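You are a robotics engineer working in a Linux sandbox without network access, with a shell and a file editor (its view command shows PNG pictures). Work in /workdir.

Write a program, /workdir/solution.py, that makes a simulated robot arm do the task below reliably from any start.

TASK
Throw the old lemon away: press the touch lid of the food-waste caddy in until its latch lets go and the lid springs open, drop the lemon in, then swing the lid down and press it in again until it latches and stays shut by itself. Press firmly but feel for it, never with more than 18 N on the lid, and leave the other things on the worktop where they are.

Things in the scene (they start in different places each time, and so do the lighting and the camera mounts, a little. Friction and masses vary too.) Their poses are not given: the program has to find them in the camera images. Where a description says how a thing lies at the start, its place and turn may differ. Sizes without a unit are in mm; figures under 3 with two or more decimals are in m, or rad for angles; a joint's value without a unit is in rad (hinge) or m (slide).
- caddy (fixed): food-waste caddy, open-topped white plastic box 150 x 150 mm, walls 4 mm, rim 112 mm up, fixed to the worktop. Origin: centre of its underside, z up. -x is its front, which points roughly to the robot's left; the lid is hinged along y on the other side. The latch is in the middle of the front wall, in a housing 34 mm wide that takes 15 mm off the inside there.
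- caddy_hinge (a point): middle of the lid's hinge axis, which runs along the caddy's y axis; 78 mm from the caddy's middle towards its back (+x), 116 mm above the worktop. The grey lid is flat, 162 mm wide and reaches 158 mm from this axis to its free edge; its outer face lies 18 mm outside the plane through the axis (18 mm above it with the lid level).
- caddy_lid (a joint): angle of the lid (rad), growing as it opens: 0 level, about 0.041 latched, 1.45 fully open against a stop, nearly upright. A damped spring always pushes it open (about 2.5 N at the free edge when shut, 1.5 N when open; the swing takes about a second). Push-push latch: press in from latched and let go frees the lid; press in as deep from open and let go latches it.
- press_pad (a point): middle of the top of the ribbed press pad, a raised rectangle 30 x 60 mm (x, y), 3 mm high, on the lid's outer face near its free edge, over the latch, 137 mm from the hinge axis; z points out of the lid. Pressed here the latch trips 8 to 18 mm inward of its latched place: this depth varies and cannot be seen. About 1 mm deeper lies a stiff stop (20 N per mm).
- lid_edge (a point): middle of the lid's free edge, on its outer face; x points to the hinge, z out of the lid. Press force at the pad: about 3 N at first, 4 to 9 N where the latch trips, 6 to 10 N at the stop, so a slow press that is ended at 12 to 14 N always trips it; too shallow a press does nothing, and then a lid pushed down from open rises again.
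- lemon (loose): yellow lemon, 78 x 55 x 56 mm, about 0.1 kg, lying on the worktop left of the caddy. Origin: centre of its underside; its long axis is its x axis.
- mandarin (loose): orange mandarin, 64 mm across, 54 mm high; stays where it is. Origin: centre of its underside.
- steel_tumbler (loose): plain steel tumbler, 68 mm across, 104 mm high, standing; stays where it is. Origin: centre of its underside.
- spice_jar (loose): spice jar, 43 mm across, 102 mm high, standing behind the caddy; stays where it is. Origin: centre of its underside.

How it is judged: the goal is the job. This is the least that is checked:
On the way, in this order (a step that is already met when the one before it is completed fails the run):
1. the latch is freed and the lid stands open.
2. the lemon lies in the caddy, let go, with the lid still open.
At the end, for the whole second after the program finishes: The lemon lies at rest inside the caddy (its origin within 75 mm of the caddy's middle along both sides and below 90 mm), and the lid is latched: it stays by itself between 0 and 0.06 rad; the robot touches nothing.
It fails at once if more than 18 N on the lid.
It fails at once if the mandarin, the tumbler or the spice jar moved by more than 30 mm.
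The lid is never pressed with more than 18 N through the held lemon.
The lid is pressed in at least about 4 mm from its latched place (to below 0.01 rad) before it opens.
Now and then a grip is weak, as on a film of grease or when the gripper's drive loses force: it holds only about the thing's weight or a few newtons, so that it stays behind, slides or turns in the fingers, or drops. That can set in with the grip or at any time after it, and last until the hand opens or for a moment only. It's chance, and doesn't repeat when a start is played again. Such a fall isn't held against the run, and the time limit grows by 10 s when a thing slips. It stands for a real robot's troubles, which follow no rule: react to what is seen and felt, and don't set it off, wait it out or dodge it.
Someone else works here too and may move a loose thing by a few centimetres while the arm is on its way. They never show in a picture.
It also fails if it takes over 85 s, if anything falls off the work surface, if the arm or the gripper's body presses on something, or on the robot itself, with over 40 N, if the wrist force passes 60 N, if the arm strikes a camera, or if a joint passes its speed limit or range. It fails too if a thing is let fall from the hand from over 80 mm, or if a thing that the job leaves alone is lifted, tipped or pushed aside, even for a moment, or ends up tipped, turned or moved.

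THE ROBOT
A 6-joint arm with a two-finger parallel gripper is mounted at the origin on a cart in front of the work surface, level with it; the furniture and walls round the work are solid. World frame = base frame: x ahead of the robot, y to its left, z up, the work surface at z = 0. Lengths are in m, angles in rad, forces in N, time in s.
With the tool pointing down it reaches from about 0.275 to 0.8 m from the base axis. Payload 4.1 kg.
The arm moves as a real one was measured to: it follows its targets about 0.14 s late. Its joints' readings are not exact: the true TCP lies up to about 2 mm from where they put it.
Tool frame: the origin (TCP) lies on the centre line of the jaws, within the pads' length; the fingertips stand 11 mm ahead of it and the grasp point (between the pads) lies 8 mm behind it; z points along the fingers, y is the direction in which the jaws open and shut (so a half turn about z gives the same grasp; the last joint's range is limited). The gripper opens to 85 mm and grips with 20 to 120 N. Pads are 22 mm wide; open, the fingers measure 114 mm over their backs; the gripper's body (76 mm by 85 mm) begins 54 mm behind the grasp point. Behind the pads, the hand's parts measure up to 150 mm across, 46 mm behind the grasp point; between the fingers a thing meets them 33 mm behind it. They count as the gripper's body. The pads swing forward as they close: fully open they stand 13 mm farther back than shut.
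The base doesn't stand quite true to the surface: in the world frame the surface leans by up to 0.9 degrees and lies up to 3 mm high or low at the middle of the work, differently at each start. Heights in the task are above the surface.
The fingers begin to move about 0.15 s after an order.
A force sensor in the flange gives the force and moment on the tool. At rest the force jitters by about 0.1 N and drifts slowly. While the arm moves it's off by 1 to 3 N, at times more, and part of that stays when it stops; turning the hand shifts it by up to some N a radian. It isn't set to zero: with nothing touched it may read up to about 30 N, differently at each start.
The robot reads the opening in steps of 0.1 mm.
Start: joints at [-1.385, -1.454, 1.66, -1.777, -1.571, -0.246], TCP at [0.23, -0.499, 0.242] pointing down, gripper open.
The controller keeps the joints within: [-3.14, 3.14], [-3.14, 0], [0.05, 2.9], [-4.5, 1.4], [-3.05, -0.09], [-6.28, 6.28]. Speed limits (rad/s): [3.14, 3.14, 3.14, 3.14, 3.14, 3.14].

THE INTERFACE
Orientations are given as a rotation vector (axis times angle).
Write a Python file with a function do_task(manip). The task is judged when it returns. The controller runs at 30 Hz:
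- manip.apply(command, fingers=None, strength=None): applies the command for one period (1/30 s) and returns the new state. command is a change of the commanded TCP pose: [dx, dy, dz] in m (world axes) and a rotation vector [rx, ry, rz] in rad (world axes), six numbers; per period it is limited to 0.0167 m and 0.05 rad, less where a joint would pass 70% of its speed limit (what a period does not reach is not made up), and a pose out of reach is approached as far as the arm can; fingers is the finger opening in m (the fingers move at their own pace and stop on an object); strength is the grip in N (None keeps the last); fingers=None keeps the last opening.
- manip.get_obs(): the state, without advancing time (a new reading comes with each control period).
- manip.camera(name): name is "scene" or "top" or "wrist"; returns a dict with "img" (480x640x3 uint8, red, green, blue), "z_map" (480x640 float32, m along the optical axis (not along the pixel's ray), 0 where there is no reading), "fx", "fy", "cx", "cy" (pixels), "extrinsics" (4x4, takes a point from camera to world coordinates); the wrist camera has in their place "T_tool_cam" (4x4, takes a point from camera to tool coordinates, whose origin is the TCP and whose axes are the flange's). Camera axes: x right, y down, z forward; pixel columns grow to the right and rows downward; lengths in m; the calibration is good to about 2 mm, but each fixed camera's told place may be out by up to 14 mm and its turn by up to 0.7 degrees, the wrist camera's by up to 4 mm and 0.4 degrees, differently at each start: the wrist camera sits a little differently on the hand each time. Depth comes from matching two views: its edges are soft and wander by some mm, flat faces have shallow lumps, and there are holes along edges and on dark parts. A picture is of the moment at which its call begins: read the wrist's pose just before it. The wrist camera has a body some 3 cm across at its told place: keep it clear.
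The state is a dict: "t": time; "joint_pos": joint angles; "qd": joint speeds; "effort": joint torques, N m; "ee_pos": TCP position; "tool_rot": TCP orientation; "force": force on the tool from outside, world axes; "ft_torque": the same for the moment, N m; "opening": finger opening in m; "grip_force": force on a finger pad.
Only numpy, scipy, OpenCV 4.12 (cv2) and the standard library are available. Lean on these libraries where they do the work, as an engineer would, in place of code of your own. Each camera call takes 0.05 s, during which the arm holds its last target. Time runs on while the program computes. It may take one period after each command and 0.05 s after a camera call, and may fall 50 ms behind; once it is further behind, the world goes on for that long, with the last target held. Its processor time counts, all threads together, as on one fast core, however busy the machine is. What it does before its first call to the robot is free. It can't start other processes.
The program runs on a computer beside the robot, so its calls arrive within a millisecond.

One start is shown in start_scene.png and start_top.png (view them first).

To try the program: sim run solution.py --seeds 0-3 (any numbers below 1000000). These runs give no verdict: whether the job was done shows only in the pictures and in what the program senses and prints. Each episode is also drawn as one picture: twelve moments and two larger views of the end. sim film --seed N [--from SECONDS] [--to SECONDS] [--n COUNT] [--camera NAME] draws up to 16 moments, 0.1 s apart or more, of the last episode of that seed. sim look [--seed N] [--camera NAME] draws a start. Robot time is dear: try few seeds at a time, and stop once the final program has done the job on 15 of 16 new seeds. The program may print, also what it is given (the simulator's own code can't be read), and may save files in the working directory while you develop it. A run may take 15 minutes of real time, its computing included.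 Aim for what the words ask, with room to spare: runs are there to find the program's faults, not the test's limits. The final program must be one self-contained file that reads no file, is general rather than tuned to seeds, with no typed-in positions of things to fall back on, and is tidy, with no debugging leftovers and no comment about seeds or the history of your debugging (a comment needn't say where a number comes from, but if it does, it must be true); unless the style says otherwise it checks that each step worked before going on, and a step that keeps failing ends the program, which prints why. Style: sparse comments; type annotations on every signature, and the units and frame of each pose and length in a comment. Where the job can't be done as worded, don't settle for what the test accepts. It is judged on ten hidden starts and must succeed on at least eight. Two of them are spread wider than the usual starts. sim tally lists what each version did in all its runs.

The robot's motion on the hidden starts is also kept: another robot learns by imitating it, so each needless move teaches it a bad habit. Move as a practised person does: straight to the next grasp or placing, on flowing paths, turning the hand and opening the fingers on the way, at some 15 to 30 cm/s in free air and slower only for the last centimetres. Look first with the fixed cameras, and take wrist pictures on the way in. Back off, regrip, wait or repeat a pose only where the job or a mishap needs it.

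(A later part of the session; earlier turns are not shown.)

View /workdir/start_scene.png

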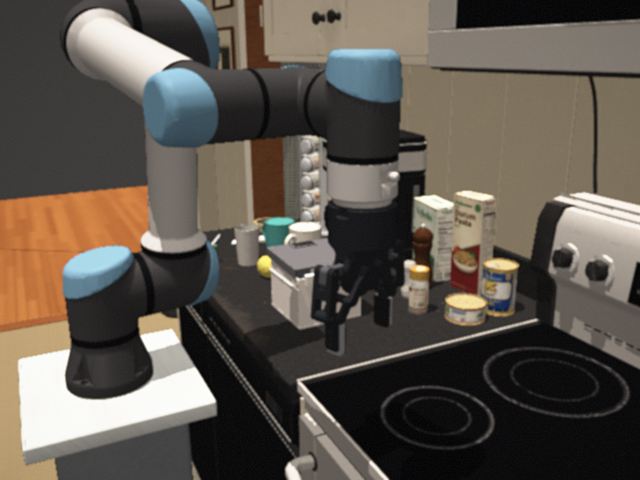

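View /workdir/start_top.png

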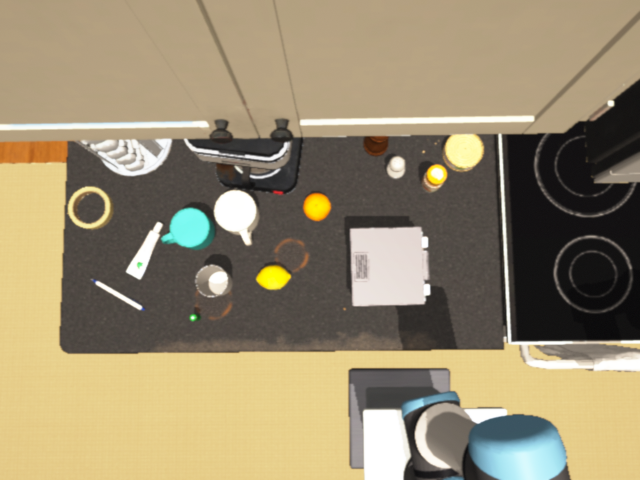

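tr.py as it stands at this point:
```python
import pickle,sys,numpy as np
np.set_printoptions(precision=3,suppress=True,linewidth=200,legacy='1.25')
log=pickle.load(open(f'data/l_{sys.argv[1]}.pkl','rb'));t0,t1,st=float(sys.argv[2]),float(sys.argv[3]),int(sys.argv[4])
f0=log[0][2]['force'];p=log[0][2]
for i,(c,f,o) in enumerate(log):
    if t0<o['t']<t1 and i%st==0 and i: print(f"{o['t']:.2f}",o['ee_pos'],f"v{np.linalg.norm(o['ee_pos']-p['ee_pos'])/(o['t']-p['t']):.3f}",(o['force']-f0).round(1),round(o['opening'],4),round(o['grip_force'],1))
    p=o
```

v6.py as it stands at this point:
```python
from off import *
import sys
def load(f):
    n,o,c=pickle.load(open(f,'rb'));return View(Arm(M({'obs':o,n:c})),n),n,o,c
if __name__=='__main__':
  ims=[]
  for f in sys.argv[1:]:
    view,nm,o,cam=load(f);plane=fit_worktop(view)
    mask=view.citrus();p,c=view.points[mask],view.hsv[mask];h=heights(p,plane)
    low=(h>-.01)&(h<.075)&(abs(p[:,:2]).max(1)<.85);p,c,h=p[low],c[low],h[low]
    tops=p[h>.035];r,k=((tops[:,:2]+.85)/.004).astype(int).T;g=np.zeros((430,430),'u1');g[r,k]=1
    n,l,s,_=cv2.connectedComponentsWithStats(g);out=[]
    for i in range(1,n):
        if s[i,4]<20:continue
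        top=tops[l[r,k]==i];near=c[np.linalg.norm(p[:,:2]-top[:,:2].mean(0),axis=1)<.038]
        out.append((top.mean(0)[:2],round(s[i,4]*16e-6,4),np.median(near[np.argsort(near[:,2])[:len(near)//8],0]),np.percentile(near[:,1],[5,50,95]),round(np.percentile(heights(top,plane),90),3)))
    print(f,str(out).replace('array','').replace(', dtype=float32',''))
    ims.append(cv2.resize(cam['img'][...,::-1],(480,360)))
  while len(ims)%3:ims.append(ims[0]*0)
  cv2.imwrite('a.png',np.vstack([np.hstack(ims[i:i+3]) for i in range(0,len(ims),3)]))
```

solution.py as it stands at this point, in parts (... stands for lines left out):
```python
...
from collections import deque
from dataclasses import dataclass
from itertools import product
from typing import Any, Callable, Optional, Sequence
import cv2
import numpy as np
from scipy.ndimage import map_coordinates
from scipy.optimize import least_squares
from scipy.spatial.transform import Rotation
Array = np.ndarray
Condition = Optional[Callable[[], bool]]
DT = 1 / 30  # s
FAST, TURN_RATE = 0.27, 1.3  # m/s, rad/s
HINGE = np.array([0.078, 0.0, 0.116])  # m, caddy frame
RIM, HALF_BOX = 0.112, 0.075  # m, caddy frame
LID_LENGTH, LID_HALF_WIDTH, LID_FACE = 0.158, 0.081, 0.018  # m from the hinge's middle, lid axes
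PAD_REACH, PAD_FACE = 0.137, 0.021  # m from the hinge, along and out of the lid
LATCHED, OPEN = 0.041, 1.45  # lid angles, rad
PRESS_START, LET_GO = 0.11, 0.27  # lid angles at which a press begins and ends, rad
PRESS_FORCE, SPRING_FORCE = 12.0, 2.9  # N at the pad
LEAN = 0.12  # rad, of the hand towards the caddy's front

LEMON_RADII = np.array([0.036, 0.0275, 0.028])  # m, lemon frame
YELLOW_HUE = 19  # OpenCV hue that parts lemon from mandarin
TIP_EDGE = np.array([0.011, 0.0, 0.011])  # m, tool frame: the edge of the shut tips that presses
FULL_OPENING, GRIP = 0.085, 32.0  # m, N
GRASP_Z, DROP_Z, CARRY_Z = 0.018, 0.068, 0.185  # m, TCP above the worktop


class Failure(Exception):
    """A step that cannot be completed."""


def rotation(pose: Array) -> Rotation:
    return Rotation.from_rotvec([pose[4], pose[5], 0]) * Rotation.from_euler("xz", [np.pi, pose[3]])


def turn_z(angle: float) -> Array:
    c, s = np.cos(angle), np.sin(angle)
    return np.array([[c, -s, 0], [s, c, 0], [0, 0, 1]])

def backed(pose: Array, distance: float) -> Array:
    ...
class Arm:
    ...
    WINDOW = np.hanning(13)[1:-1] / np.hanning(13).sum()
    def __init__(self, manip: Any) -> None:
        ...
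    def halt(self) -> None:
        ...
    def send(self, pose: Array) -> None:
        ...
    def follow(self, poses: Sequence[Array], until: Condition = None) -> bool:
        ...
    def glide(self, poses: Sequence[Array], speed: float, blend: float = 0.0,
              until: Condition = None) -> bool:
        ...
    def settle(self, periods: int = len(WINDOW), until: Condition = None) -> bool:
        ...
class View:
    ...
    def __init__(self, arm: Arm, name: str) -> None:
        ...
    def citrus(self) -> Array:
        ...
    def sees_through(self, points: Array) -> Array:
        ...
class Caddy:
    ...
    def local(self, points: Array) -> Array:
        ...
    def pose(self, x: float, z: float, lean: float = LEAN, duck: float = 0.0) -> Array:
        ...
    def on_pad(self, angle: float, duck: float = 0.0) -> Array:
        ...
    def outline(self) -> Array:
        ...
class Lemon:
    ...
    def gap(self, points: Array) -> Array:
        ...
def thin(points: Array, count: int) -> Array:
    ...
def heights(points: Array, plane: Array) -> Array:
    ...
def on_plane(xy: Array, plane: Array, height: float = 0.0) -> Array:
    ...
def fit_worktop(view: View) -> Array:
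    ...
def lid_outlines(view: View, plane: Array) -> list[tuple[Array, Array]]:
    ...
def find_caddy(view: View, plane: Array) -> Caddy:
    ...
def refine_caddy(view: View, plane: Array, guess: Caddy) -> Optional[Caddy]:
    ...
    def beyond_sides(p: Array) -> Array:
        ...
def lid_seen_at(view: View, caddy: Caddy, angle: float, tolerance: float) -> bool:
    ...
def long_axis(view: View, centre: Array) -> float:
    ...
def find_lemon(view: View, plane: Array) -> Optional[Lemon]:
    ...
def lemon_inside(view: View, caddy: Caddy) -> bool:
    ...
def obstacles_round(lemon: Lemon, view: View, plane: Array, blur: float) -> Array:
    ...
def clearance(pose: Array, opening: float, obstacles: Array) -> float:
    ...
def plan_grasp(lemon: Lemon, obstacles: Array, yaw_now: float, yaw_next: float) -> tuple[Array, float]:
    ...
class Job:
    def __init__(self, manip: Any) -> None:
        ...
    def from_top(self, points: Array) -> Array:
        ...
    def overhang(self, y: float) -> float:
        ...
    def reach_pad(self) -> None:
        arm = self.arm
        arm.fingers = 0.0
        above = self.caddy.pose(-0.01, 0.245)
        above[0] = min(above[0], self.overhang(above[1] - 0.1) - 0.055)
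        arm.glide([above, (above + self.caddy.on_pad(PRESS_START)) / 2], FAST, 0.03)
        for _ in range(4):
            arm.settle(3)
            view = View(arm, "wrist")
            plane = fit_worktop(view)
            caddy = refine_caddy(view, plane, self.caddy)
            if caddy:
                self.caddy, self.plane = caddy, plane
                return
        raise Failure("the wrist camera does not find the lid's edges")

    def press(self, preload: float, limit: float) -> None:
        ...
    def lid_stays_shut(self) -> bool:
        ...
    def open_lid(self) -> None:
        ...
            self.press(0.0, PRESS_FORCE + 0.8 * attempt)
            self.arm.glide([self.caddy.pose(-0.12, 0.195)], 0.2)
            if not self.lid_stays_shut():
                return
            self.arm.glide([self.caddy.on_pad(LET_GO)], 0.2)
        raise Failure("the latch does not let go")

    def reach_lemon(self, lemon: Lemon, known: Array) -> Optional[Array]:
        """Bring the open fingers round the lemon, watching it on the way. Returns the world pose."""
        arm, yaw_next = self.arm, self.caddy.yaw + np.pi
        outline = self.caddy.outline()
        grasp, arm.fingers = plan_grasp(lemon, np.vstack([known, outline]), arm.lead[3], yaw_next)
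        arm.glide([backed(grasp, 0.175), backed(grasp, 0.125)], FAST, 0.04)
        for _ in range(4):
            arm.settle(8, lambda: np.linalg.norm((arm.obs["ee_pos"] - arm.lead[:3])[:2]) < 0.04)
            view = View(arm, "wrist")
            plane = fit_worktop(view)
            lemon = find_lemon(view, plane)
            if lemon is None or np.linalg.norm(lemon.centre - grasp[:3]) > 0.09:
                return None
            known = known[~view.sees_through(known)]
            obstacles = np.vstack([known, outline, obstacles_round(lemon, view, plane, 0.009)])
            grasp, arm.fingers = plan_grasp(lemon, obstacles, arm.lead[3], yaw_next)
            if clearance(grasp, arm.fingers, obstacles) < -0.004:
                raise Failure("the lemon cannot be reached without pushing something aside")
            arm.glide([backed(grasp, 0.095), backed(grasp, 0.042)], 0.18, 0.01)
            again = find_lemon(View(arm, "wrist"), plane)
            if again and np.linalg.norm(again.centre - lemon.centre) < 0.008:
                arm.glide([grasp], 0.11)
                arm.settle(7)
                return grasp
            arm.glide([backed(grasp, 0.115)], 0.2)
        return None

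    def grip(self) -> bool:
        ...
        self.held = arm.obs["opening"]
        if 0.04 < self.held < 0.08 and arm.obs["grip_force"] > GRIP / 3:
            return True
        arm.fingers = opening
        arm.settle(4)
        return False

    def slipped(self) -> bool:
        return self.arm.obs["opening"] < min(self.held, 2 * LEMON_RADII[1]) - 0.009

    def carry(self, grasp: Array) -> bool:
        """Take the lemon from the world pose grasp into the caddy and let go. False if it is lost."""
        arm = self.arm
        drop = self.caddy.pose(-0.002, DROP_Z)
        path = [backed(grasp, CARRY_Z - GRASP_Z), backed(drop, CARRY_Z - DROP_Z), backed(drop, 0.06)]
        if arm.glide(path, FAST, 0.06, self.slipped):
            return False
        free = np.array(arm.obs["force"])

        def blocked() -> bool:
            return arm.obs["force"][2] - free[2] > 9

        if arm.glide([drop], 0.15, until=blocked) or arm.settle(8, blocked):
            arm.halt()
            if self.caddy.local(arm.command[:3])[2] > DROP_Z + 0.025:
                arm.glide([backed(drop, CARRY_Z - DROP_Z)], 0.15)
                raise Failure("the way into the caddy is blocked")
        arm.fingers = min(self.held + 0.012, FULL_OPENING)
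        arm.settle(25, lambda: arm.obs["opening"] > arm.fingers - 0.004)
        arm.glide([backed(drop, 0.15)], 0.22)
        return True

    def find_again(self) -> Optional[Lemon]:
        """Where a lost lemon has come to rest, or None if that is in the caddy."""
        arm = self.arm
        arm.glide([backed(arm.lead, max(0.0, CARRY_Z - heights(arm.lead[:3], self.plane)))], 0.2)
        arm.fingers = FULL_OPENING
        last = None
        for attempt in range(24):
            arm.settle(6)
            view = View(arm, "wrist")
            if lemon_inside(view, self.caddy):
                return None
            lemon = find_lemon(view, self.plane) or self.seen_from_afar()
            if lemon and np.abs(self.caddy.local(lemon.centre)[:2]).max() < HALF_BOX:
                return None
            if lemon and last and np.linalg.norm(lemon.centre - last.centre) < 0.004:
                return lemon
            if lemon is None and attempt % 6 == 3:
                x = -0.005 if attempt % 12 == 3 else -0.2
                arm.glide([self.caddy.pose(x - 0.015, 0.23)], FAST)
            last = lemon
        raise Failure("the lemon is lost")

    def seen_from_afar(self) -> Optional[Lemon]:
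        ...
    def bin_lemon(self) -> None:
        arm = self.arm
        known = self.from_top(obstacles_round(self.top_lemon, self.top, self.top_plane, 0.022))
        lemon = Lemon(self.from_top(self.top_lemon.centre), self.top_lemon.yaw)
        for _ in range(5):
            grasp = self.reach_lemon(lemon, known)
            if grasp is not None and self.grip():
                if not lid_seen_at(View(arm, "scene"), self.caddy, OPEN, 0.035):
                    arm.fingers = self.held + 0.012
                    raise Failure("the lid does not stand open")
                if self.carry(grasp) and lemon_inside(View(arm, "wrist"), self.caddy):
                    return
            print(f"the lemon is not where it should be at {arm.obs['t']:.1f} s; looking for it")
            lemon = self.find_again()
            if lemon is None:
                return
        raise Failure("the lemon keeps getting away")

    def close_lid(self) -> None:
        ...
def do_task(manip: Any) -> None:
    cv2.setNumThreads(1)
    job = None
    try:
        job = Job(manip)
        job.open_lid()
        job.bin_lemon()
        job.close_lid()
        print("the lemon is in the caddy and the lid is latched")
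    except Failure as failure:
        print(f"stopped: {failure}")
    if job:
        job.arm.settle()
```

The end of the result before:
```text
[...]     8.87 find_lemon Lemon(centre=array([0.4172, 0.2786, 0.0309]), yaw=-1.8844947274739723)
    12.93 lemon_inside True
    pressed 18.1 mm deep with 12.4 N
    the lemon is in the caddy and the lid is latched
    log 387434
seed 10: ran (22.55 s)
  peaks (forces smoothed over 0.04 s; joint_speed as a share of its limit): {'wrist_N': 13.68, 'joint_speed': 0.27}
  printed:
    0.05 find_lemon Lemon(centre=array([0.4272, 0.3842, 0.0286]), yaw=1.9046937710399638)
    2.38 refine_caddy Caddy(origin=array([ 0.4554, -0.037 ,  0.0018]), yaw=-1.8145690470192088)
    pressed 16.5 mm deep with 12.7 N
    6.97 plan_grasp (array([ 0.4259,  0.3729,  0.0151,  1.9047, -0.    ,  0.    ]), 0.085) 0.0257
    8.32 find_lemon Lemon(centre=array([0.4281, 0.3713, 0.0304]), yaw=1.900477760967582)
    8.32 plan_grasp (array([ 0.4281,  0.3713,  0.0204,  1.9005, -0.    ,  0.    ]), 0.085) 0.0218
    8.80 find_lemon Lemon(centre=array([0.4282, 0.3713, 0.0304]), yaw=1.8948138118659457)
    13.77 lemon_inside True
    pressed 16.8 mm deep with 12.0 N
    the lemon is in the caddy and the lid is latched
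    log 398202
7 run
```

```bash
cd /workdir; python3 tr.py 407016 9.2 10.5 1; echo; python3 tr.py 407016 12.4 13.4 1; echo; python3 tr.py 389946 6.8 7.3 1;echo;  python3 tr.py 389946 10.3 10.9 1; echo; python3 tr.py 389946 21.1 21.8 1; sim tally
```

```text
9.23 [0.486 0.206 0.027] v0.070 [-3.8  8.5  0.2] 0.085 0.0
9.27 [0.486 0.206 0.025] v0.055 [-4.6  8.8 -0.9] 0.085 0.0
9.30 [0.486 0.206 0.023] v0.041 [-4.2  9.3 -0.1] 0.085 0.0
9.33 [0.486 0.206 0.022] v0.032 [-4.6  8.5  0.3] 0.085 0.0
9.37 [0.486 0.206 0.022] v0.020 [-4.4  7.8  0.3] 0.0836 0.0
9.40 [0.486 0.206 0.021] v0.013 [-4.8  8.3 -0.3] 0.0795 0.0
9.43 [0.486 0.206 0.021] v0.008 [-4.4  8.1  0.1] 0.0751 0.0
9.47 [0.486 0.206 0.021] v0.005 [-4.3  8.   0.2] 0.0704 0.0
9.50 [0.487 0.206 0.021] v0.003 [-4.3  8.   0.1] 0.0658 0.0
9.53 [0.487 0.206 0.021] v0.002 [-4.6  7.9  0.3] 0.061 0.0
9.57 [0.487 0.206 0.021] v0.003 [-4.3  7.6  0.8] 0.0561 0.2
9.60 [0.487 0.206 0.021] v0.009 [-9.4  6.7 16.3] 0.0529 31.1
9.63 [0.487 0.206 0.021] v0.006 [-7.8  7.  11.3] 0.0529 31.4
9.67 [0.487 0.206 0.021] v0.001 [-7.5  7.1 10.8] 0.0529 31.5
9.75 [0.487 0.206 0.021] v0.000 [-7.4  7.  11. ] 0.0529 31.5
9.78 [0.487 0.206 0.021] v0.005 [-4.7  7.6  0.9] 0.0528 25.6
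9.82 [0.487 0.206 0.021] v0.005 [-4.4  7.4  0.8] 0.0526 11.2
9.85 [0.487 0.206 0.021] v0.004 [-4.8  7.8 -0. ] 0.0526 10.8
9.88 [0.486 0.206 0.021] v0.015 [-4.6  7.8 -0.8] 0.0526 9.8
9.92 [0.486 0.206 0.022] v0.032 [-4.9  8.2 -1.5] 0.0526 7.8
9.95 [0.486 0.206 0.024] v0.058 [-4.3  7.7 -2.3] 0.0526 4.7
9.98 [0.486 0.206 0.027] v0.090 [-4.1  8.6 -2.5] 0.0526 4.1
10.02 [0.486 0.206 0.032] v0.124 [-4.3  9.  -2.1] 0.0526 3.8
10.05 [0.486 0.206 0.037] v0.161 [-2.1  8.5  0. ] 0.0522 5.3
10.08 [0.486 0.206 0.043] v0.192 [-3.   7.8 -0.6] 0.0513 6.0
10.12 [0.487 0.206 0.051] v0.218 [-4.1  7.7  2.9] 0.0473 5.8
10.15 [0.487 0.206 0.058] v0.237 [-4.   7.6  1.4] 0.0422 0.0
10.18 [0.487 0.206 0.067] v0.249 [-4.1  9.2  1.5] 0.037 0.0
10.22 [0.487 0.206 0.075] v0.256 [-3.7  6.5  1.2] 0.0317 0.0
10.25 [0.487 0.206 0.084] v0.262 [-3.8  8.1  1. ] 0.0264 0.0
10.28 [0.487 0.206 0.093] v0.264 [-2.6  6.8  0.6] 0.021 0.0
10.32 [0.487 0.206 0.102] v0.261 [-3.1  6.4  0.5] 0.0157 0.0
10.35 [0.487 0.206 0.11 ] v0.257 [-3.6  7.   1. ] 0.0103 0.0
10.38 [0.487 0.206 0.118] v0.250 [-3.9  7.9  0.7] 0.0049 0.0
10.42 [0.487 0.206 0.126] v0.239 [-4.9  8.3 -0.3] 0.0006 0.0
10.45 [0.487 0.206 0.134] v0.229 [-4.2  8.3  2.6] 0.0001 0.0
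10.48 [0.487 0.206 0.141] v0.218 [-2.8  7.5  1.2] 0.0 0.0

12.42 [0.486 0.204 0.025] v0.055 [-5.1  7.5  1.2] 0.085 0.0
12.45 [0.486 0.204 0.024] v0.041 [-4.7  8.   0.8] 0.085 0.0
12.48 [0.485 0.204 0.022] v0.032 [-5.3  8.3  0.8] 0.085 0.0
12.52 [0.485 0.204 0.022] v0.021 [-5.2  8.5  1.6] 0.0836 0.0
12.55 [0.485 0.204 0.021] v0.013 [-4.5  8.1  1.2] 0.0795 0.0
12.58 [0.485 0.204 0.021] v0.008 [-4.6  8.7  0.7] 0.0751 0.0
12.62 [0.486 0.204 0.021] v0.005 [-4.6  8.4  1.4] 0.0704 0.0
12.65 [0.486 0.204 0.021] v0.003 [-4.9  8.7  1.5] 0.0658 0.0
12.68 [0.486 0.204 0.021] v0.002 [-4.9  8.5  1.4] 0.061 0.0
12.72 [0.486 0.204 0.021] v0.004 [-5.3  8.5  1.6] 0.0561 0.2
12.75 [0.486 0.204 0.021] v0.009 [-10.8   6.4  16.7] 0.053 31.1
12.78 [0.486 0.204 0.021] v0.005 [-9.1  7.5 11.7] 0.0529 31.4
12.82 [0.486 0.204 0.021] v0.001 [-8.3  7.6 11. ] 0.0529 31.5
12.90 [0.486 0.204 0.021] v0.000 [-8.3  7.8 10.9] 0.0529 31.6
12.93 [0.486 0.204 0.021] v0.000 [-8.3  7.8 10.4] 0.0529 31.6
12.97 [0.486 0.204 0.021] v0.001 [-7.   8.   8.1] 0.0529 32.1
13.00 [0.486 0.204 0.021] v0.004 [-4.4  7.8  1.5] 0.0528 33.4
13.03 [0.486 0.204 0.022] v0.012 [-5.4  8.1 -0.5] 0.0528 33.7
13.07 [0.485 0.204 0.023] v0.029 [-5.   8.2 -1.5] 0.0528 33.7
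13.10 [0.485 0.204 0.025] v0.056 [-5.4  8.7 -2.2] 0.0528 33.7
13.13 [0.485 0.204 0.027] v0.088 [-4.4  8.6 -1. ] 0.0528 33.7
13.17 [0.485 0.204 0.032] v0.123 [-4.8  8.8 -1.3] 0.0528 33.7
13.20 [0.485 0.204 0.037] v0.159 [-5.2  8.3 -1.1] 0.0528 33.7
13.23 [0.485 0.204 0.043] v0.191 [-2.8  8.2 -2. ] 0.0528 33.7
13.27 [0.485 0.204 0.05 ] v0.216 [-3.2  9.3 -1.9] 0.0528 33.7
13.30 [0.486 0.204 0.058] v0.235 [-4.   9.5 -1.3] 0.0528 33.7
13.33 [0.486 0.204 0.067] v0.248 [-3.4  8.2 -1.8] 0.0528 33.7
13.37 [0.486 0.204 0.075] v0.255 [-4.3  8.9 -0.7] 0.0528 33.7

6.82 [0.489 0.064 0.143] v0.004 [-5.6 -5.7  8.2] -0.0 3.9
6.85 [0.489 0.064 0.143] v0.004 [-6.1 -5.5  9.1] -0.0 4.4
6.88 [0.489 0.064 0.143] v0.004 [-6.6 -5.6 10.1] -0.0 4.9
6.92 [0.489 0.064 0.143] v0.004 [-7.1 -6.  11.2] -0.0 5.3
6.95 [0.489 0.064 0.143] v0.003 [-7.2 -5.6 12.1] -0.0 5.7
6.98 [0.489 0.064 0.143] v0.004 [-7.3 -5.7 12.6] -0.0 6.1
7.02 [0.489 0.064 0.143] v0.003 [-7.9 -5.7 13.6] -0.0 6.5
7.05 [0.489 0.064 0.143] v0.000 [-7.5 -5.6 13. ] -0.0 6.4
7.08 [0.489 0.064 0.143] v0.003 [-7.1 -6.2 11.6] -0.0 5.6
7.12 [0.488 0.064 0.143] v0.005 [-6.3 -5.9  9.6] -0.0 4.5
7.15 [0.488 0.064 0.143] v0.006 [-5.4 -6.8  8. ] -0.0 3.6
7.18 [0.488 0.064 0.143] v0.005 [-4.6 -6.9  6.9] 0.0 3.1
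7.22 [0.488 0.064 0.143] v0.006 [-4.7 -6.9  6.3] 0.0 2.8
7.25 [0.488 0.064 0.144] v0.009 [-4.3 -6.5  5.3] 0.0 2.5
7.28 [0.488 0.064 0.144] v0.015 [-3.8 -6.7  5.5] 0.0 2.4

10.33 [0.393 0.307 0.027] v0.013 [-6.1 -4.4  0.1] 0.0795 0.0
10.37 [0.393 0.306 0.026] v0.008 [-6.8 -4.3 -0. ] 0.0751 0.0
10.40 [0.393 0.307 0.026] v0.005 [-6.8 -4.5  0.6] 0.0704 0.0
10.43 [0.393 0.307 0.026] v0.003 [-6.5 -4.7  0.5] 0.0658 0.0
10.47 [0.393 0.307 0.026] v0.002 [-6.5 -4.3  0.5] 0.061 0.0
10.50 [0.393 0.307 0.026] v0.002 [-6.9 -4.1  1.6] 0.0561 0.4
10.53 [0.393 0.307 0.026] v0.007 [-17.1  -8.3  22. ] 0.053 29.8
10.57 [0.393 0.307 0.026] v0.006 [-14.   -7.7  15.6] 0.0529 30.6
10.60 [0.393 0.307 0.027] v0.001 [-13.5  -7.1  14.7] 0.0529 30.8
10.68 [0.393 0.307 0.027] v0.000 [-13.5  -7.1  14.2] 0.0529 30.8
10.72 [0.393 0.307 0.027] v0.000 [-13.4  -7.1  14.2] 0.0529 30.9
10.75 [0.393 0.307 0.027] v0.001 [-11.8  -6.4  10.7] 0.0529 31.5
10.78 [0.393 0.307 0.027] v0.004 [-7.6 -4.3  1.9] 0.0528 33.2
10.82 [0.393 0.307 0.027] v0.012 [-5.8 -4.5 -1. ] 0.0528 33.6
10.85 [0.393 0.306 0.028] v0.030 [-5.7 -4.7 -1. ] 0.0528 33.6
10.88 [0.393 0.306 0.03 ] v0.056 [-6.4 -4.2 -2.2] 0.0528 33.6

21.13 [0.489 0.064 0.142] v0.004 [-6.1 -3.  10.3] -0.0 5.0
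21.17 [0.489 0.064 0.142] v0.004 [-6.3 -3.1 10.9] -0.0 5.3
21.20 [0.489 0.064 0.142] v0.003 [-6.6 -3.1 11.2] -0.0 5.5
21.23 [0.489 0.064 0.142] v0.003 [-6.4 -2.8 11.7] -0.0 5.7
21.27 [0.489 0.064 0.142] v0.003 [-6.5 -2.6 12.1] -0.0 5.9
21.30 [0.489 0.064 0.142] v0.002 [-6.4 -2.7 12.6] -0.0 6.1
21.33 [0.489 0.064 0.142] v0.001 [-6.2 -2.9 12.3] -0.0 6.0
21.37 [0.489 0.064 0.142] v0.003 [-5.7 -3.1 10.7] -0.0 5.1
21.40 [0.489 0.064 0.142] v0.006 [-4.8 -3.5  8.9] -0.0 4.1
21.43 [0.489 0.064 0.142] v0.006 [-4.4 -3.4  6.5] -0.0 3.0
21.47 [0.489 0.064 0.143] v0.005 [-3.7 -3.6  6.4] -0.0 2.9
21.50 [0.489 0.064 0.143] v0.007 [-4.3 -3.5  6.5] -0.0 2.8
21.53 [0.489 0.064 0.143] v0.009 [-4.  -3.3  6.1] -0.0 2.8
21.57 [0.489 0.064 0.144] v0.015 [-4.  -3.2  5.8] -0.0 2.8
21.60 [0.489 0.064 0.144] v0.025 [-3.1 -3.3  5.2] -0.0 2.6
21.63 [0.489 0.064 0.146] v0.037 [-3.  -2.   4.5] -0.0 2.4
21.67 [0.489 0.064 0.147] v0.050 [-4.1 -0.8  3.7] -0.0 2.0
21.70 [0.489 0.063 0.149] v0.065 [-4.9 -1.9  3.5] -0.0 1.5
21.73 [0.489 0.063 0.152] v0.078 [-5.5 -3.7  3.1] -0.0 1.0
21.77 [0.489 0.062 0.155] v0.087 [-5.6 -5.8  0.9] 0.0 0.0
version 1, dump.py: 12 runs, on seeds 0-11; peak wrist force 0 N, highest fall 0 mm, largest shift of a thing to be left alone 0 mm
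version 2, exp.py: 1 runs, on seeds 3; peak wrist force 15 N, highest fall 0 mm, largest shift of a thing to be left alone 0 mm
version 3, dbg.py: 3 runs, on seeds 0-2; peak wrist force 16 N, highest fall 37 mm, largest shift of a thing to be left alone 0 mm
version 4, dbg.py: 1 runs, on seeds 1; peak wrist force 14 N, highest fall 0 mm, largest shift of a thing to be left alone 0 mm
version 5, dbg.py: 8 runs, on seeds 1,4-10; peak wrist force 16 N, highest fall 33 mm, largest shift of a thing to be left alone 0 mm
The program as it stands hasn't run.
```

```bash
cd /workdir; python3 - <<'E'
s=open('solution.py').read()
def rep(a,b):
    global s
    assert s.count(a)==1,a
    s=s.replace(a,b)
def between(a,b,new):
    global s
    i=s.index(a);j=s.index(b,i);s=s[:i]+new+s[j:]
rep("GRASP_Z, DROP_Z, CARRY_Z = 0.018, 0.068, 0.185","GRASP_Z, DROP_Z, LOOK_Z, CARRY_Z = 0.018, 0.068, 0.143, 0.185")
rep('''        arm.glide([backed(grasp, 0.175), backed(grasp, 0.125)], FAST, 0.04)
''','''        path = [backed(grasp, LOOK_Z - GRASP_Z)]
        if np.linalg.norm((path[0] - arm.lead)[:2]) > 0.04:
            path = [self.raised(CARRY_Z), backed(grasp, 0.175), *path]
        arm.glide(path, FAST, 0.04)
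''')
rep('''    def reach_lemon''','''    def raised(self, height: float) -> Array:
        """The present world pose, drawn back to at least height (m) above the worktop."""
        return backed(self.arm.lead, max(0.0, height - heights(self.arm.lead[:3], self.plane)))

    def reach_lemon''')
rep("backed(arm.lead, max(0.0, CARRY_Z - heights(arm.lead[:3], self.plane)))","self.raised(LOOK_Z)")
between("    def slipped","    def carry","")
rep('''        if arm.glide(path, FAST, 0.06, self.slipped):
            return False
''','''
        def slipped() -> bool:
            # A grip that fades before the lemon is off the worktop is given up at once.
            fading = arm.obs["grip_force"] < GRIP / 3 and arm.obs["ee_pos"][2] < grasp[2] + 0.004
            return fading or arm.obs["opening"] < min(self.held, 2 * LEMON_RADII[1]) - 0.009

        if arm.glide(path, FAST, 0.06, slipped):
            arm.fingers = release
            if arm.obs["ee_pos"][2] < grasp[2] + 0.004:
                arm.halt()
                arm.settle(4)
            return False
''')
rep("        arm.fingers = min(self.held + 0.012, FULL_OPENING)\n","        arm.fingers = release\n")
rep("        path = [backed(grasp, CARRY_Z","        release = min(self.held + 0.012, FULL_OPENING)  # m\n        path = [backed(grasp, CARRY_Z")
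open('solution.py','w').write(s)
E
cat > v10.py <<'E'
from v6 import *
import re,inspect,solution
exec(inspect.getsource(lid_seen_at).replace('> 150',''))
for l in sorted(glob.glob('data/l_*')):
    fs=sorted(glob.glob(f'data/p_{l[7:13]}_*'));V=[load(f) for f in fs]
    c=find_caddy(V[0][0],fit_worktop(V[0][0]));c=refine_caddy(V[2][0],fit_worktop(V[2][0]),c)
    sc=[v for v in V if v[1]=='scene']
    print(l,[lid_seen_at(V[i][0],c,LATCHED,t) for i in(3,-1) for t in(.003,.005)],[lid_seen_at(v[0],c,OPEN,t) for v in sc[:2] for t in (.02,.035)])
E
python3 v10.py
cat > inj.py <<'E'

_carry=Job.carry;_press=Job.press;_st={'c':0,'p':0}
def carry(self,grasp):
    _st['c']+=1
    if _st['c']>1: return _carry(self,grasp)
    y=self.top_lemon.centre[1]
    x0=-.2 if y>.39 else -.085 if y>.35 else -.045
    m=self.arm.manip;ap=m.apply;n=[0]
    def apply(c,f=None,s=None):
        if self.caddy.local(m.get_obs()['ee_pos'])[0]>x0-.04 and n[0]<5: n[0]+=1;f=.07
        return ap(c,f,s)
    m.apply=apply;print('inject drop',x0)
    return _carry(self,grasp)
def press(self,pre,lim):
    _st['p']+=1
    return _press(self,pre,3.5 if _st['p'] in(1,3) and self.top_lemon.centre[1]<.35 else lim)
Job.carry=carry;Job.press=press
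E
cat solution.py inj.py dbg_tail.py > fault.py; for s in 4 10 6; do sim run fault.py --seeds $s | cut -c1-200; done
```

```text
data/l_370687.pkl [16, 21, 6805, 6870] [0, 0, 596, 598]
data/l_376465.pkl [14, 20, 6294, 7484] [0, 0, 474, 483]
data/l_378943.pkl [12, 25, 7176, 7319] [0, 0, 644, 650]
data/l_378996.pkl [19, 27, 7440, 7504] [0, 0, 601, 604]
data/l_387434.pkl [13, 23, 7263, 7386] [0, 0, 445, 447]
data/l_389946.pkl [16, 25, 6783, 7369] [0, 0, 576, 576]
data/l_398202.pkl [14, 23, 6279, 7386] [0, 0, 681, 687]
data/l_400012.pkl [9, 16, 7450, 7476] [0, 0, 663, 666]
data/l_405710.pkl [18, 22, 4371, 7124] [0, 0, 600, 606]
data/l_407016.pkl [9, 12, 7044, 7503] [0, 0, 439, 452]
seed 4: ran (27.67 s)
  peaks (forces smoothed over 0.04 s; joint_speed as a share of its limit): {'wrist_N': 13.03, 'joint_speed': 0.49}
  printed:
    0.05 find_caddy Caddy(origin=array([ 0.4968, -0.0046, -0.0048]), yaw=-1.8348633962622485)
    0.05 find_lemon Lemon(centre=array([0.4275, 0.4046, 0.022 ]), yaw=-1.8321146461893876)
    2.52 refine_caddy Caddy(origin=array([ 0.5085, -0.0149,  0.0041]), yaw=-1.8641966025034162)
    pressed 15.4 mm deep with 12.6 N
    7.00 lid_seen_at False
    7.00 plan_grasp (array([0.4392, 0.3942, 0.0138, 1.3095, 0.    , 0.    ]), 0.085) 0.0152
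    8.38 find_lemon Lemon(centre=array([0.4399, 0.4007, 0.0301]), yaw=-1.8281488080331312)
    8.38 plan_grasp (array([0.4399, 0.4007, 0.0201, 1.1134, 0.    , 0.    ]), 0.085) 0.0222
    8.90 find_lemon Lemon(centre=array([0.4391, 0.401 , 0.0301]), yaw=1.305363619296469)
    10.05 lid_seen_at True
    inject drop -0.2
    the lemon is not where it should be at 12.0 s; looking for it
    12.23 lemon_inside False
    12.23 find_lemon Lemon(centre=array([0.4452, 0.1568, 0.029 ]), yaw=-2.878250167281112)
    12.48 lemon_inside False
    12.48 find_lemon Lemon(centre=array([0.4188, 0.1567, 0.0292]), yaw=0.6828841010401279)
    12.73 lemon_inside False
    12.73 find_lemon Lemon(centre=array([0.4278, 0.1507, 0.0293]), yaw=0.2425892961477202)
    12.98 lemon_inside False
    12.98 find_lemon Lemon(centre=array([0.4256, 0.1528, 0.0292]), yaw=0.3097186983790994)
    12.98 plan_grasp (array([0.4256, 0.1528, 0.0192, 0.3097, 0.    , 0.    ]), 0.076) 0.0097
    13.90 find_lemon Lemon(centre=array([0.4246, 0.1537, 0.0311]), yaw=0.20493992742467004)
    13.90 plan_grasp (array([0.4246, 0.1537, 0.0211, 0.0049, 0.    , 0.    ]), 0.085) 0.0118
    14.48 find_lemon Lemon(centre=array([0.4246, 0.154 , 0.0311]), yaw=0.21858119609657842)
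    15.63 lid_seen_at True
    18.95 lemon_inside True
    pressed 16.0 mm deep with 12.7 N
    26.00 lid_seen_at True
    the lemon is in the caddy and the lid is latched
    log 405710
seed 4 drawn, picture: /workdir/pics/film_26_4.png
1 run
seed 10: ran (22.92 s)
  peaks (forces smoothed over 0.04 s; joint_speed as a share of its limit): {'wrist_N': 13.68, 'joint_speed': 0.27}
  printed:
    0.05 find_caddy Caddy(origin=array([ 0.4566, -0.0257, -0.0045]), yaw=-1.8008292627954718)
    0.05 find_lemon Lemon(centre=array([0.4272, 0.3842, 0.0286]), yaw=1.9046937710399638)
    2.38 refine_caddy Caddy(origin=array([ 0.4554, -0.037 ,  0.0018]), yaw=-1.8145690470192088)
    pressed 16.5 mm deep with 12.7 N
    6.97 lid_seen_at False
    6.97 plan_grasp (array([ 0.4259,  0.3729,  0.0151,  1.9047, -0.    ,  0.    ]), 0.085) 0.0257
    8.32 find_lemon Lemon(centre=array([0.4281, 0.3713, 0.0304]), yaw=1.900477760967582)
    8.32 plan_grasp (array([ 0.4281,  0.3713,  0.0204,  1.9005, -0.    ,  0.    ]), 0.085) 0.0218
    8.80 find_lemon Lemon(centre=array([0.4282, 0.3713, 0.0304]), yaw=1.8948138118659457)
    9.95 lid_seen_at True
    inject drop -0.085
    14.13 lemon_inside True
    pressed 16.7 mm deep with 12.3 N
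    21.25 lid_seen_at True
    the lemon is in the caddy and the lid is latched
    log 398202
seed 10 drawn, picture: /workdir/pics/film_27_10.png
1 run
seed 6: ran (30.75 s)
  peaks (forces smoothed over 0.04 s; joint_speed as a share of its limit): {'wrist_N': 16.35, 'joint_speed': 0.37}
  printed:
    0.05 find_caddy Caddy(origin=array([0.4839, 0.0123, 0.0021]), yaw=-1.714776802178668)
    0.05 find_lemon Lemon(centre=array([0.3914, 0.3068, 0.0286]), yaw=-2.1976775334986653)
    2.55 refine_caddy Caddy(origin=array([0.4843, 0.0128, 0.0077]), yaw=-1.660177524614792)
    pressed 12.6 mm deep with 3.7 N
    6.33 lid_seen_at True
    pressed 21.2 mm deep with 13.4 N
    12.15 lid_seen_at False
    12.15 plan_grasp (array([0.3918, 0.3073, 0.0219, 0.9439, 0.    , 0.    ]), 0.085) 0.0674
    13.13 find_lemon Lemon(centre=array([0.3931, 0.3065, 0.0361]), yaw=-2.2152503045062186)
    13.13 plan_grasp (array([0.3931, 0.3065, 0.0261, 0.9263, 0.    , 0.    ]), 0.085) 0.0716
    13.65 find_lemon Lemon(centre=array([0.3923, 0.3066, 0.0361]), yaw=-2.2144250929539733)
    14.80 lid_seen_at True
    inject drop -0.045
    18.65 lemon_inside True
    pressed 6.3 mm deep with 3.7 N
    23.70 lid_seen_at False
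    pressed 21.7 mm deep with 13.0 N
    29.08 lid_seen_at True
    the lemon is in the caddy and the lid is latched
    log 389946
seed 6 drawn, picture: /workdir/pics/film_28_6.png
1 run
```

```bash
cd /workdir; python3 - <<'E'
s=open('solution.py').read()
def rep(a,b):
    global s
    assert s.count(a)==1,a
    s=s.replace(a,b)
i=s.index("    def carry");j=s.index("    def find_again")
s=s[:i]+'''    def carry(self, grasp: Array) -> bool:
        """Take the lemon from the world pose grasp into the caddy and let go. False if it is lost."""
        arm = self.arm
        drop = self.caddy.pose(-0.002, DROP_Z)
        path = [backed(grasp, CARRY_Z - GRASP_Z), backed(drop, CARRY_Z - DROP_Z), backed(drop, 0.06)]

        def grounded() -> bool:
            return arm.obs["ee_pos"][2] < grasp[2] + 0.004

        def slipped() -> bool:
            fading = grounded() and arm.obs["grip_force"] < GRIP / 3
            return fading or arm.obs["opening"] < min(self.held, 2 * LEMON_RADII[1]) - 0.009

        if arm.glide(path, FAST, 0.06, slipped):
            self.release(self.held)
            if grounded():
                arm.halt()
                arm.settle(4)
            return False
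        free = arm.obs["force"][2]

        def upset() -> bool:
            return slipped() or arm.obs["force"][2] - free > 12

        if arm.glide([drop], 0.15, until=upset) or arm.settle(8, upset):
            arm.halt()
            if not slipped() and self.caddy.local(arm.command[:3])[2] > DROP_Z + 0.025:
                arm.glide([backed(drop, CARRY_Z - DROP_Z)], 0.15)
                raise Failure("the way into the caddy is blocked")
        self.release(arm.obs["opening"])
        arm.settle(25, lambda: arm.obs["opening"] > arm.fingers - 0.004)
        arm.glide([backed(drop, 0.15)], 0.22)
        return True

    def release(self, width: float) -> None:
        """Open the fingers just clear of a lemon gripped at width (m)."""
        self.arm.fingers = min(max(width, 2 * LEMON_RADII[1]) + 0.01, FULL_OPENING)

'''+s[j:]
rep("arm.fingers = self.held + 0.012","self.release(self.held)")
rep('''    cv2.setNumThreads(1)
''','''    cv2.setNumThreads(1)
''')
rep('''        above = self.caddy.pose(-0.01, 0.245)
''','''        above = self.caddy.pose(-0.01, 0.245)  # world pose from which the whole lid is seen
''')
rep('''def rotation(pose: Array) -> Rotation:
''','''def rotation(pose: Array) -> Rotation:
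    """The tool's orientation in the world frame."""
''')
open('solution.py','w').write(s)
E
sed -n '/^class Job/,$p' solution.py; sim run solution.py --seeds 100-107 | cut -c1-220
```

```text
class Job:
    def __init__(self, manip: Any) -> None:
        self.arm = Arm(manip)
        self.top = View(self.arm, "top")
        self.top_plane = self.plane = fit_worktop(self.top)
        self.top_caddy = self.caddy = find_caddy(self.top, self.plane)
        self.top_lemon = find_lemon(self.top, self.plane)
        if self.top_lemon is None:
            raise Failure("no lemon is in view")
        scene = View(self.arm, "scene")
        points = scene.points[scene.valid]
        # Furniture that hangs as high as the wrist (m, world frame).
        self.overhead = points[(np.abs(points[:, 2] - 0.58) < 0.1) & (points[:, 0] > self.arm.command[0] + 0.2)]
        self.touch: Optional[float] = None  # rad, commanded lid angle at which the latched pad was felt
        self.held = 0.0  # m, opening on the lemon

    def from_top(self, points: Array) -> Array:
        """Points from the top camera, corrected by the close view of the caddy (m, world frame)."""
        moved = points + self.caddy.origin - self.top_caddy.origin
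        moved[..., 2] += heights(points, self.top_plane) - heights(moved, self.plane)
        return moved

    def overhang(self, y: float) -> float:
        """World x (m) at which the overhead furniture begins, near world y (m)."""
        x = self.overhead[np.abs(self.overhead[:, 1] - y) < 0.11, 0]
        return float(np.partition(x, 40)[40]) if len(x) > 40 else np.inf

    def reach_pad(self) -> None:
        arm = self.arm
        arm.fingers = 0.0
        above = self.caddy.pose(-0.01, 0.245)  # world pose from which the whole lid is seen
        above[0] = min(above[0], self.overhang(above[1] - 0.1) - 0.055)
        arm.glide([above, (above + self.caddy.on_pad(PRESS_START)) / 2], FAST, 0.03)
        for _ in range(4):
            arm.settle(3)
            view = View(arm, "wrist")
            plane = fit_worktop(view)
            caddy = refine_caddy(view, plane, self.caddy)
            if caddy:
                self.caddy, self.plane = caddy, plane
                return
        raise Failure("the wrist camera does not find the lid's edges")

    def press(self, preload: float, limit: float) -> None:
        """Press along the lid's arc until the force is limit (N), then let go.

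        preload (N) is the lid's push on the fingers as the press begins.
        """
        arm, caddy = self.arm, self.caddy
        arm.glide([caddy.on_pad(PRESS_START)], 0.12)
        arm.settle(len(arm.WINDOW) - 2)
        angle, push, early = PRESS_START, 0.0, []
        creep_from = LATCHED - 0.045  # rad
        give = np.zeros(6)  # m, world frame: yields to friction on the pad
        while push < limit and angle > -0.18:
            # The stop is stiff and the arm lags, so creep wherever the stop may lie (m/s).
            if self.touch is not None:
                creep_from = max(self.touch - 0.012, LATCHED - 0.045)
            speed = min(np.interp(angle - creep_from, [0.0, 0.015], [0.0055, 0.016]),
                        np.interp(push, [7.0, 7.5, 10.5], [0.016, 0.0055, 0.0028]))
            angle -= speed * DT / PAD_REACH
            arm.send(caddy.on_pad(angle) + give)
            felt = np.r_[arm.obs["force"], 2 * arm.obs["grip_force"]]  # N: world axes, then both pads
            if len(early) < 10:
                early.append(felt)
                continue
            felt += [0, 0, preload, preload] - np.median(early[3:], axis=0)
            push = max(felt[2], np.linalg.norm(felt[:3]) - 2.0, felt[3] - 0.5)
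            give[:2] = np.clip(give[:2] + 1.2e-5 * felt[:2], -0.002, 0.002)
            if self.touch is None and push > 1.6:
                self.touch = angle
        for back in (0.005, 0.008, 0.011):
            arm.send(caddy.on_pad(angle + back) + give)
        arm.halt()
        arm.glide([caddy.on_pad(a) for a in np.linspace(angle + 0.03, LET_GO, 5)], 0.12)
        print(f"pressed {(LATCHED - angle) * PAD_REACH * 1000:.1f} mm deep with {push:.1f} N")
        if push < limit:
            raise Failure("the press did not meet the lid's stop")

    def lid_stays_shut(self) -> bool:
        arm = self.arm
        clear = self.caddy.on_pad(LET_GO - 0.04)[2]
        arm.settle(20, lambda: arm.obs["ee_pos"][2] > clear)
        return lid_seen_at(View(arm, "wrist"), self.caddy, LATCHED, 0.005)

    def open_lid(self) -> None:
        self.reach_pad()
        for attempt in range(3):
            self.press(0.0, PRESS_FORCE + 0.8 * attempt)
            self.arm.glide([self.caddy.pose(-0.12, 0.195)], 0.2)
            if not self.lid_stays_shut():
                return
            self.arm.glide([self.caddy.on_pad(LET_GO)], 0.2)
        raise Failure("the latch does not let go")

    def raised(self, height: float) -> Array:
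        """The present world pose, drawn back to at least height (m) above the worktop."""
        return backed(self.arm.lead, max(0.0, height - heights(self.arm.lead[:3], self.plane)))

    def reach_lemon(self, lemon: Lemon, known: Array) -> Optional[Array]:
        """Bring the open fingers round the lemon, watching it on the way. Returns the world pose."""
        arm, yaw_next = self.arm, self.caddy.yaw + np.pi
        outline = self.caddy.outline()
        grasp, arm.fingers = plan_grasp(lemon, np.vstack([known, outline]), arm.lead[3], yaw_next)
        path = [backed(grasp, LOOK_Z - GRASP_Z)]
        if np.linalg.norm((path[0] - arm.lead)[:2]) > 0.04:
            path = [self.raised(CARRY_Z), backed(grasp, 0.175), *path]
        arm.glide(path, FAST, 0.04)
        for _ in range(4):
            arm.settle(8, lambda: np.linalg.norm((arm.obs["ee_pos"] - arm.lead[:3])[:2]) < 0.04)
            view = View(arm, "wrist")
            plane = fit_worktop(view)
            lemon = find_lemon(view, plane)
            if lemon is None or np.linalg.norm(lemon.centre - grasp[:3]) > 0.09:
                return None
            known = known[~view.sees_through(known)]
            obstacles = np.vstack([known, outline, obstacles_round(lemon, view, plane, 0.009)])
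            grasp, arm.fingers = plan_grasp(lemon, obstacles, arm.lead[3], yaw_next)
            if clearance(grasp, arm.fingers, obstacles) < -0.004:
                raise Failure("the lemon cannot be reached without pushing something aside")
            arm.glide([backed(grasp, 0.095), backed(grasp, 0.042)], 0.18, 0.01)
            again = find_lemon(View(arm, "wrist"), plane)
            if again and np.linalg.norm(again.centre - lemon.centre) < 0.008:
                arm.glide([grasp], 0.11)
                arm.settle(7)
                return grasp
            arm.glide([backed(grasp, 0.115)], 0.2)
        return None

    def grip(self) -> bool:
        arm = self.arm
        opening, arm.fingers = arm.fingers, 0.0
        arm.settle(8)
        for _ in range(30):
            self.held = arm.obs["opening"]
            arm.settle(2)
            if abs(arm.obs["opening"] - self.held) < 0.0005:
                break
        self.held = arm.obs["opening"]
        if 0.04 < self.held < 0.08 and arm.obs["grip_force"] > GRIP / 3:
            return True
        arm.fingers = opening
        arm.settle(4)
        return False

    def carry(self, grasp: Array) -> bool:
        """Take the lemon from the world pose grasp into the caddy and let go. False if it is lost."""
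        arm = self.arm
        drop = self.caddy.pose(-0.002, DROP_Z)
        path = [backed(grasp, CARRY_Z - GRASP_Z), backed(drop, CARRY_Z - DROP_Z), backed(drop, 0.06)]

        def grounded() -> bool:
            return arm.obs["ee_pos"][2] < grasp[2] + 0.004

        def slipped() -> bool:
            fading = grounded() and arm.obs["grip_force"] < GRIP / 3
            return fading or arm.obs["opening"] < min(self.held, 2 * LEMON_RADII[1]) - 0.009

        if arm.glide(path, FAST, 0.06, slipped):
            self.release(self.held)
            if grounded():
                arm.halt()
                arm.settle(4)
            return False
        free = arm.obs["force"][2]

        def upset() -> bool:
            return slipped() or arm.obs["force"][2] - free > 12

        if arm.glide([drop], 0.15, until=upset) or arm.settle(8, upset):
            arm.halt()
            if not slipped() and self.caddy.local(arm.command[:3])[2] > DROP_Z + 0.025:
                arm.glide([backed(drop, CARRY_Z - DROP_Z)], 0.15)
                raise Failure("the way into the caddy is blocked")
        self.release(arm.obs["opening"])
        arm.settle(25, lambda: arm.obs["opening"] > arm.fingers - 0.004)
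        arm.glide([backed(drop, 0.15)], 0.22)
        return True

    def release(self, width: float) -> None:
        """Open the fingers just clear of a lemon gripped at width (m)."""
        self.arm.fingers = min(max(width, 2 * LEMON_RADII[1]) + 0.01, FULL_OPENING)

    def find_again(self) -> Optional[Lemon]:
        """Where a lost lemon has come to rest, or None if that is in the caddy."""
        arm = self.arm
        arm.glide([self.raised(LOOK_Z)], 0.2)
        arm.fingers = FULL_OPENING
        last = None
        for attempt in range(24):
            arm.settle(6)
            view = View(arm, "wrist")
            if lemon_inside(view, self.caddy):
                return None
            lemon = find_lemon(view, self.plane) or self.seen_from_afar()
            if lemon and np.abs(self.caddy.local(lemon.centre)[:2]).max() < HALF_BOX:
                return None
            if lemon and last and np.linalg.norm(lemon.centre - last.centre) < 0.004:
                return lemon
            if lemon is None and attempt % 6 == 3:
                x = -0.005 if attempt % 12 == 3 else -0.2
                arm.glide([self.caddy.pose(x - 0.015, 0.23)], FAST)
            last = lemon
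        raise Failure("the lemon is lost")

    def seen_from_afar(self) -> Optional[Lemon]:
        lemon = find_lemon(View(self.arm, "top"), self.top_plane)
        return lemon and Lemon(self.from_top(lemon.centre), lemon.yaw)

    def bin_lemon(self) -> None:
        arm = self.arm
        known = self.from_top(obstacles_round(self.top_lemon, self.top, self.top_plane, 0.022))
        lemon = Lemon(self.from_top(self.top_lemon.centre), self.top_lemon.yaw)
        for _ in range(5):
            grasp = self.reach_lemon(lemon, known)
            if grasp is not None and self.grip():
                if not lid_seen_at(View(arm, "scene"), self.caddy, OPEN, 0.035):
                    self.release(self.held)
                    raise Failure("the lid does not stand open")
                if self.carry(grasp) and lemon_inside(View(arm, "wrist"), self.caddy):
                    return
            print(f"the lemon is not where it should be at {arm.obs['t']:.1f} s; looking for it")
            lemon = self.find_again()
            if lemon is None:
                return
        raise Failure("the lemon keeps getting away")

    def close_lid(self) -> None:
        arm, caddy = self.arm, self.caddy
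        arm.fingers = 0.0
        behind = caddy.on_pad(OPEN + 0.17)
        # Duck the wrist, 0.2 m above the TCP, away from the overhead furniture.
        duck = float(np.clip((behind[0] + 0.08 - self.overhang(behind[1])) / 0.2, 0, 0.5))
        over = HINGE[2] + LID_LENGTH + 0.038  # m, caddy frame
        arm.glide([caddy.pose(-0.015, over, LEAN / 2, duck), caddy.pose(0.125, over, 0, duck),
                   caddy.on_pad(OPEN + 0.17, duck)], 0.22, 0.05)
        arm.glide([caddy.on_pad(a, duck) for a in np.linspace(OPEN + 0.1, OPEN - 0.1, 3)], 0.08)
        arm.glide([caddy.on_pad(a, duck) for a in np.linspace(OPEN - 0.2, LET_GO, 12)], 0.15)
        for attempt in range(3):
            self.press(SPRING_FORCE, PRESS_FORCE + 0.8 * attempt)
            if self.lid_stays_shut():
                return
        raise Failure("the lid does not latch")


def do_task(manip: Any) -> None:
    cv2.setNumThreads(1)
    job = None
    try:
        job = Job(manip)
        job.open_lid()
        job.bin_lemon()
        job.close_lid()
        print("the lemon is in the caddy and the lid is latched")
    except Failure as failure:
        print(f"stopped: {failure}")
    if job:
        job.arm.settle()
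seed 100: ran (21.35 s)
  peaks (forces smoothed over 0.04 s; joint_speed as a share of its limit): {'wrist_N': 12.66, 'joint_speed': 0.38}
  printed:
    pressed 15.7 mm deep with 12.6 N
    pressed 16.1 mm deep with 12.3 N
    the lemon is in the caddy and the lid is latched
seed 101: ran (22.95 s)
  peaks (forces smoothed over 0.04 s; joint_speed as a share of its limit): {'wrist_N': 13.03, 'joint_speed': 0.27}
  printed:
    pressed 18.6 mm deep with 12.1 N
    pressed 19.3 mm deep with 12.1 N
    the lemon is in the caddy and the lid is latched
seed 102: ran (21.22 s)
  peaks (forces smoothed over 0.04 s; joint_speed as a share of its limit): {'wrist_N': 12.67, 'joint_speed': 0.29}; upsets: ['lemon was moved 26 mm at 7.3 s']
  printed:
    pressed 8.1 mm deep with 12.2 N
    pressed 8.6 mm deep with 12.4 N
    the lemon is in the caddy and the lid is latched
seed 103: ran (23.55 s)
  peaks (forces smoothed over 0.04 s; joint_speed as a share of its limit): {'wrist_N': 13.25, 'joint_speed': 0.36}; upsets: ['lemon was moved 18 mm at 3.4 s']
  printed:
    pressed 18.6 mm deep with 12.6 N
    pressed 18.9 mm deep with 12.1 N
    the lemon is in the caddy and the lid is latched
seed 104: ran (22.32 s)
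  peaks (forces smoothed over 0.04 s; joint_speed as a share of its limit): {'wrist_N': 12.56, 'joint_speed': 0.23}
  printed:
    pressed 15.3 mm deep with 12.6 N
    pressed 16.2 mm deep with 12.3 N
    the lemon is in the caddy and the lid is latched
seed 105: ran (22.18 s)
  peaks (forces smoothed over 0.04 s; joint_speed as a share of its limit): {'wrist_N': 12.95, 'joint_speed': 0.48}
  printed:
    pressed 15.2 mm deep with 12.4 N
    pressed 15.7 mm deep with 12.3 N
    the lemon is in the caddy and the lid is latched
seed 106: stopped at 9.52 s: the arm or the gripper's body pressed on something with over 40 N (arm forearm on caddy_lid_c1) (9.52 s)
  peaks (forces smoothed over 0.04 s; joint_speed as a share of its limit): {'wrist_N': 12.12, 'joint_speed': 0.25}
  printed:
    pressed 17.6 mm deep with 12.1 N
seed 107: ran (23.18 s)
  peaks (forces smoothed over 0.04 s; joint_speed as a share of its limit): {'wrist_N': 13.53, 'joint_speed': 0.57}
  printed:
    pressed 18.2 mm deep with 12.8 N
    pressed 18.4 mm deep with 12.5 N
    the lemon is in the caddy and the lid is latched
seed 100 drawn, picture: /workdir/pics/film_36_100.png
seed 101 drawn, picture: /workdir/pics/film_36_101.png
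seed 102 drawn, picture: /workdir/pics/film_36_102.png
seed 103 drawn, picture: /workdir/pics/film_36_103.png
seed 104 drawn, picture: /workdir/pics/film_36_104.png
seed 105 drawn, picture: /workdir/pics/film_36_105.png
seed 106 drawn, picture: /workdir/pics/film_36_106.png
seed 107 drawn, picture: /workdir/pics/film_36_107.png
8 run
```

View /workdir/pics/film_36_106.png

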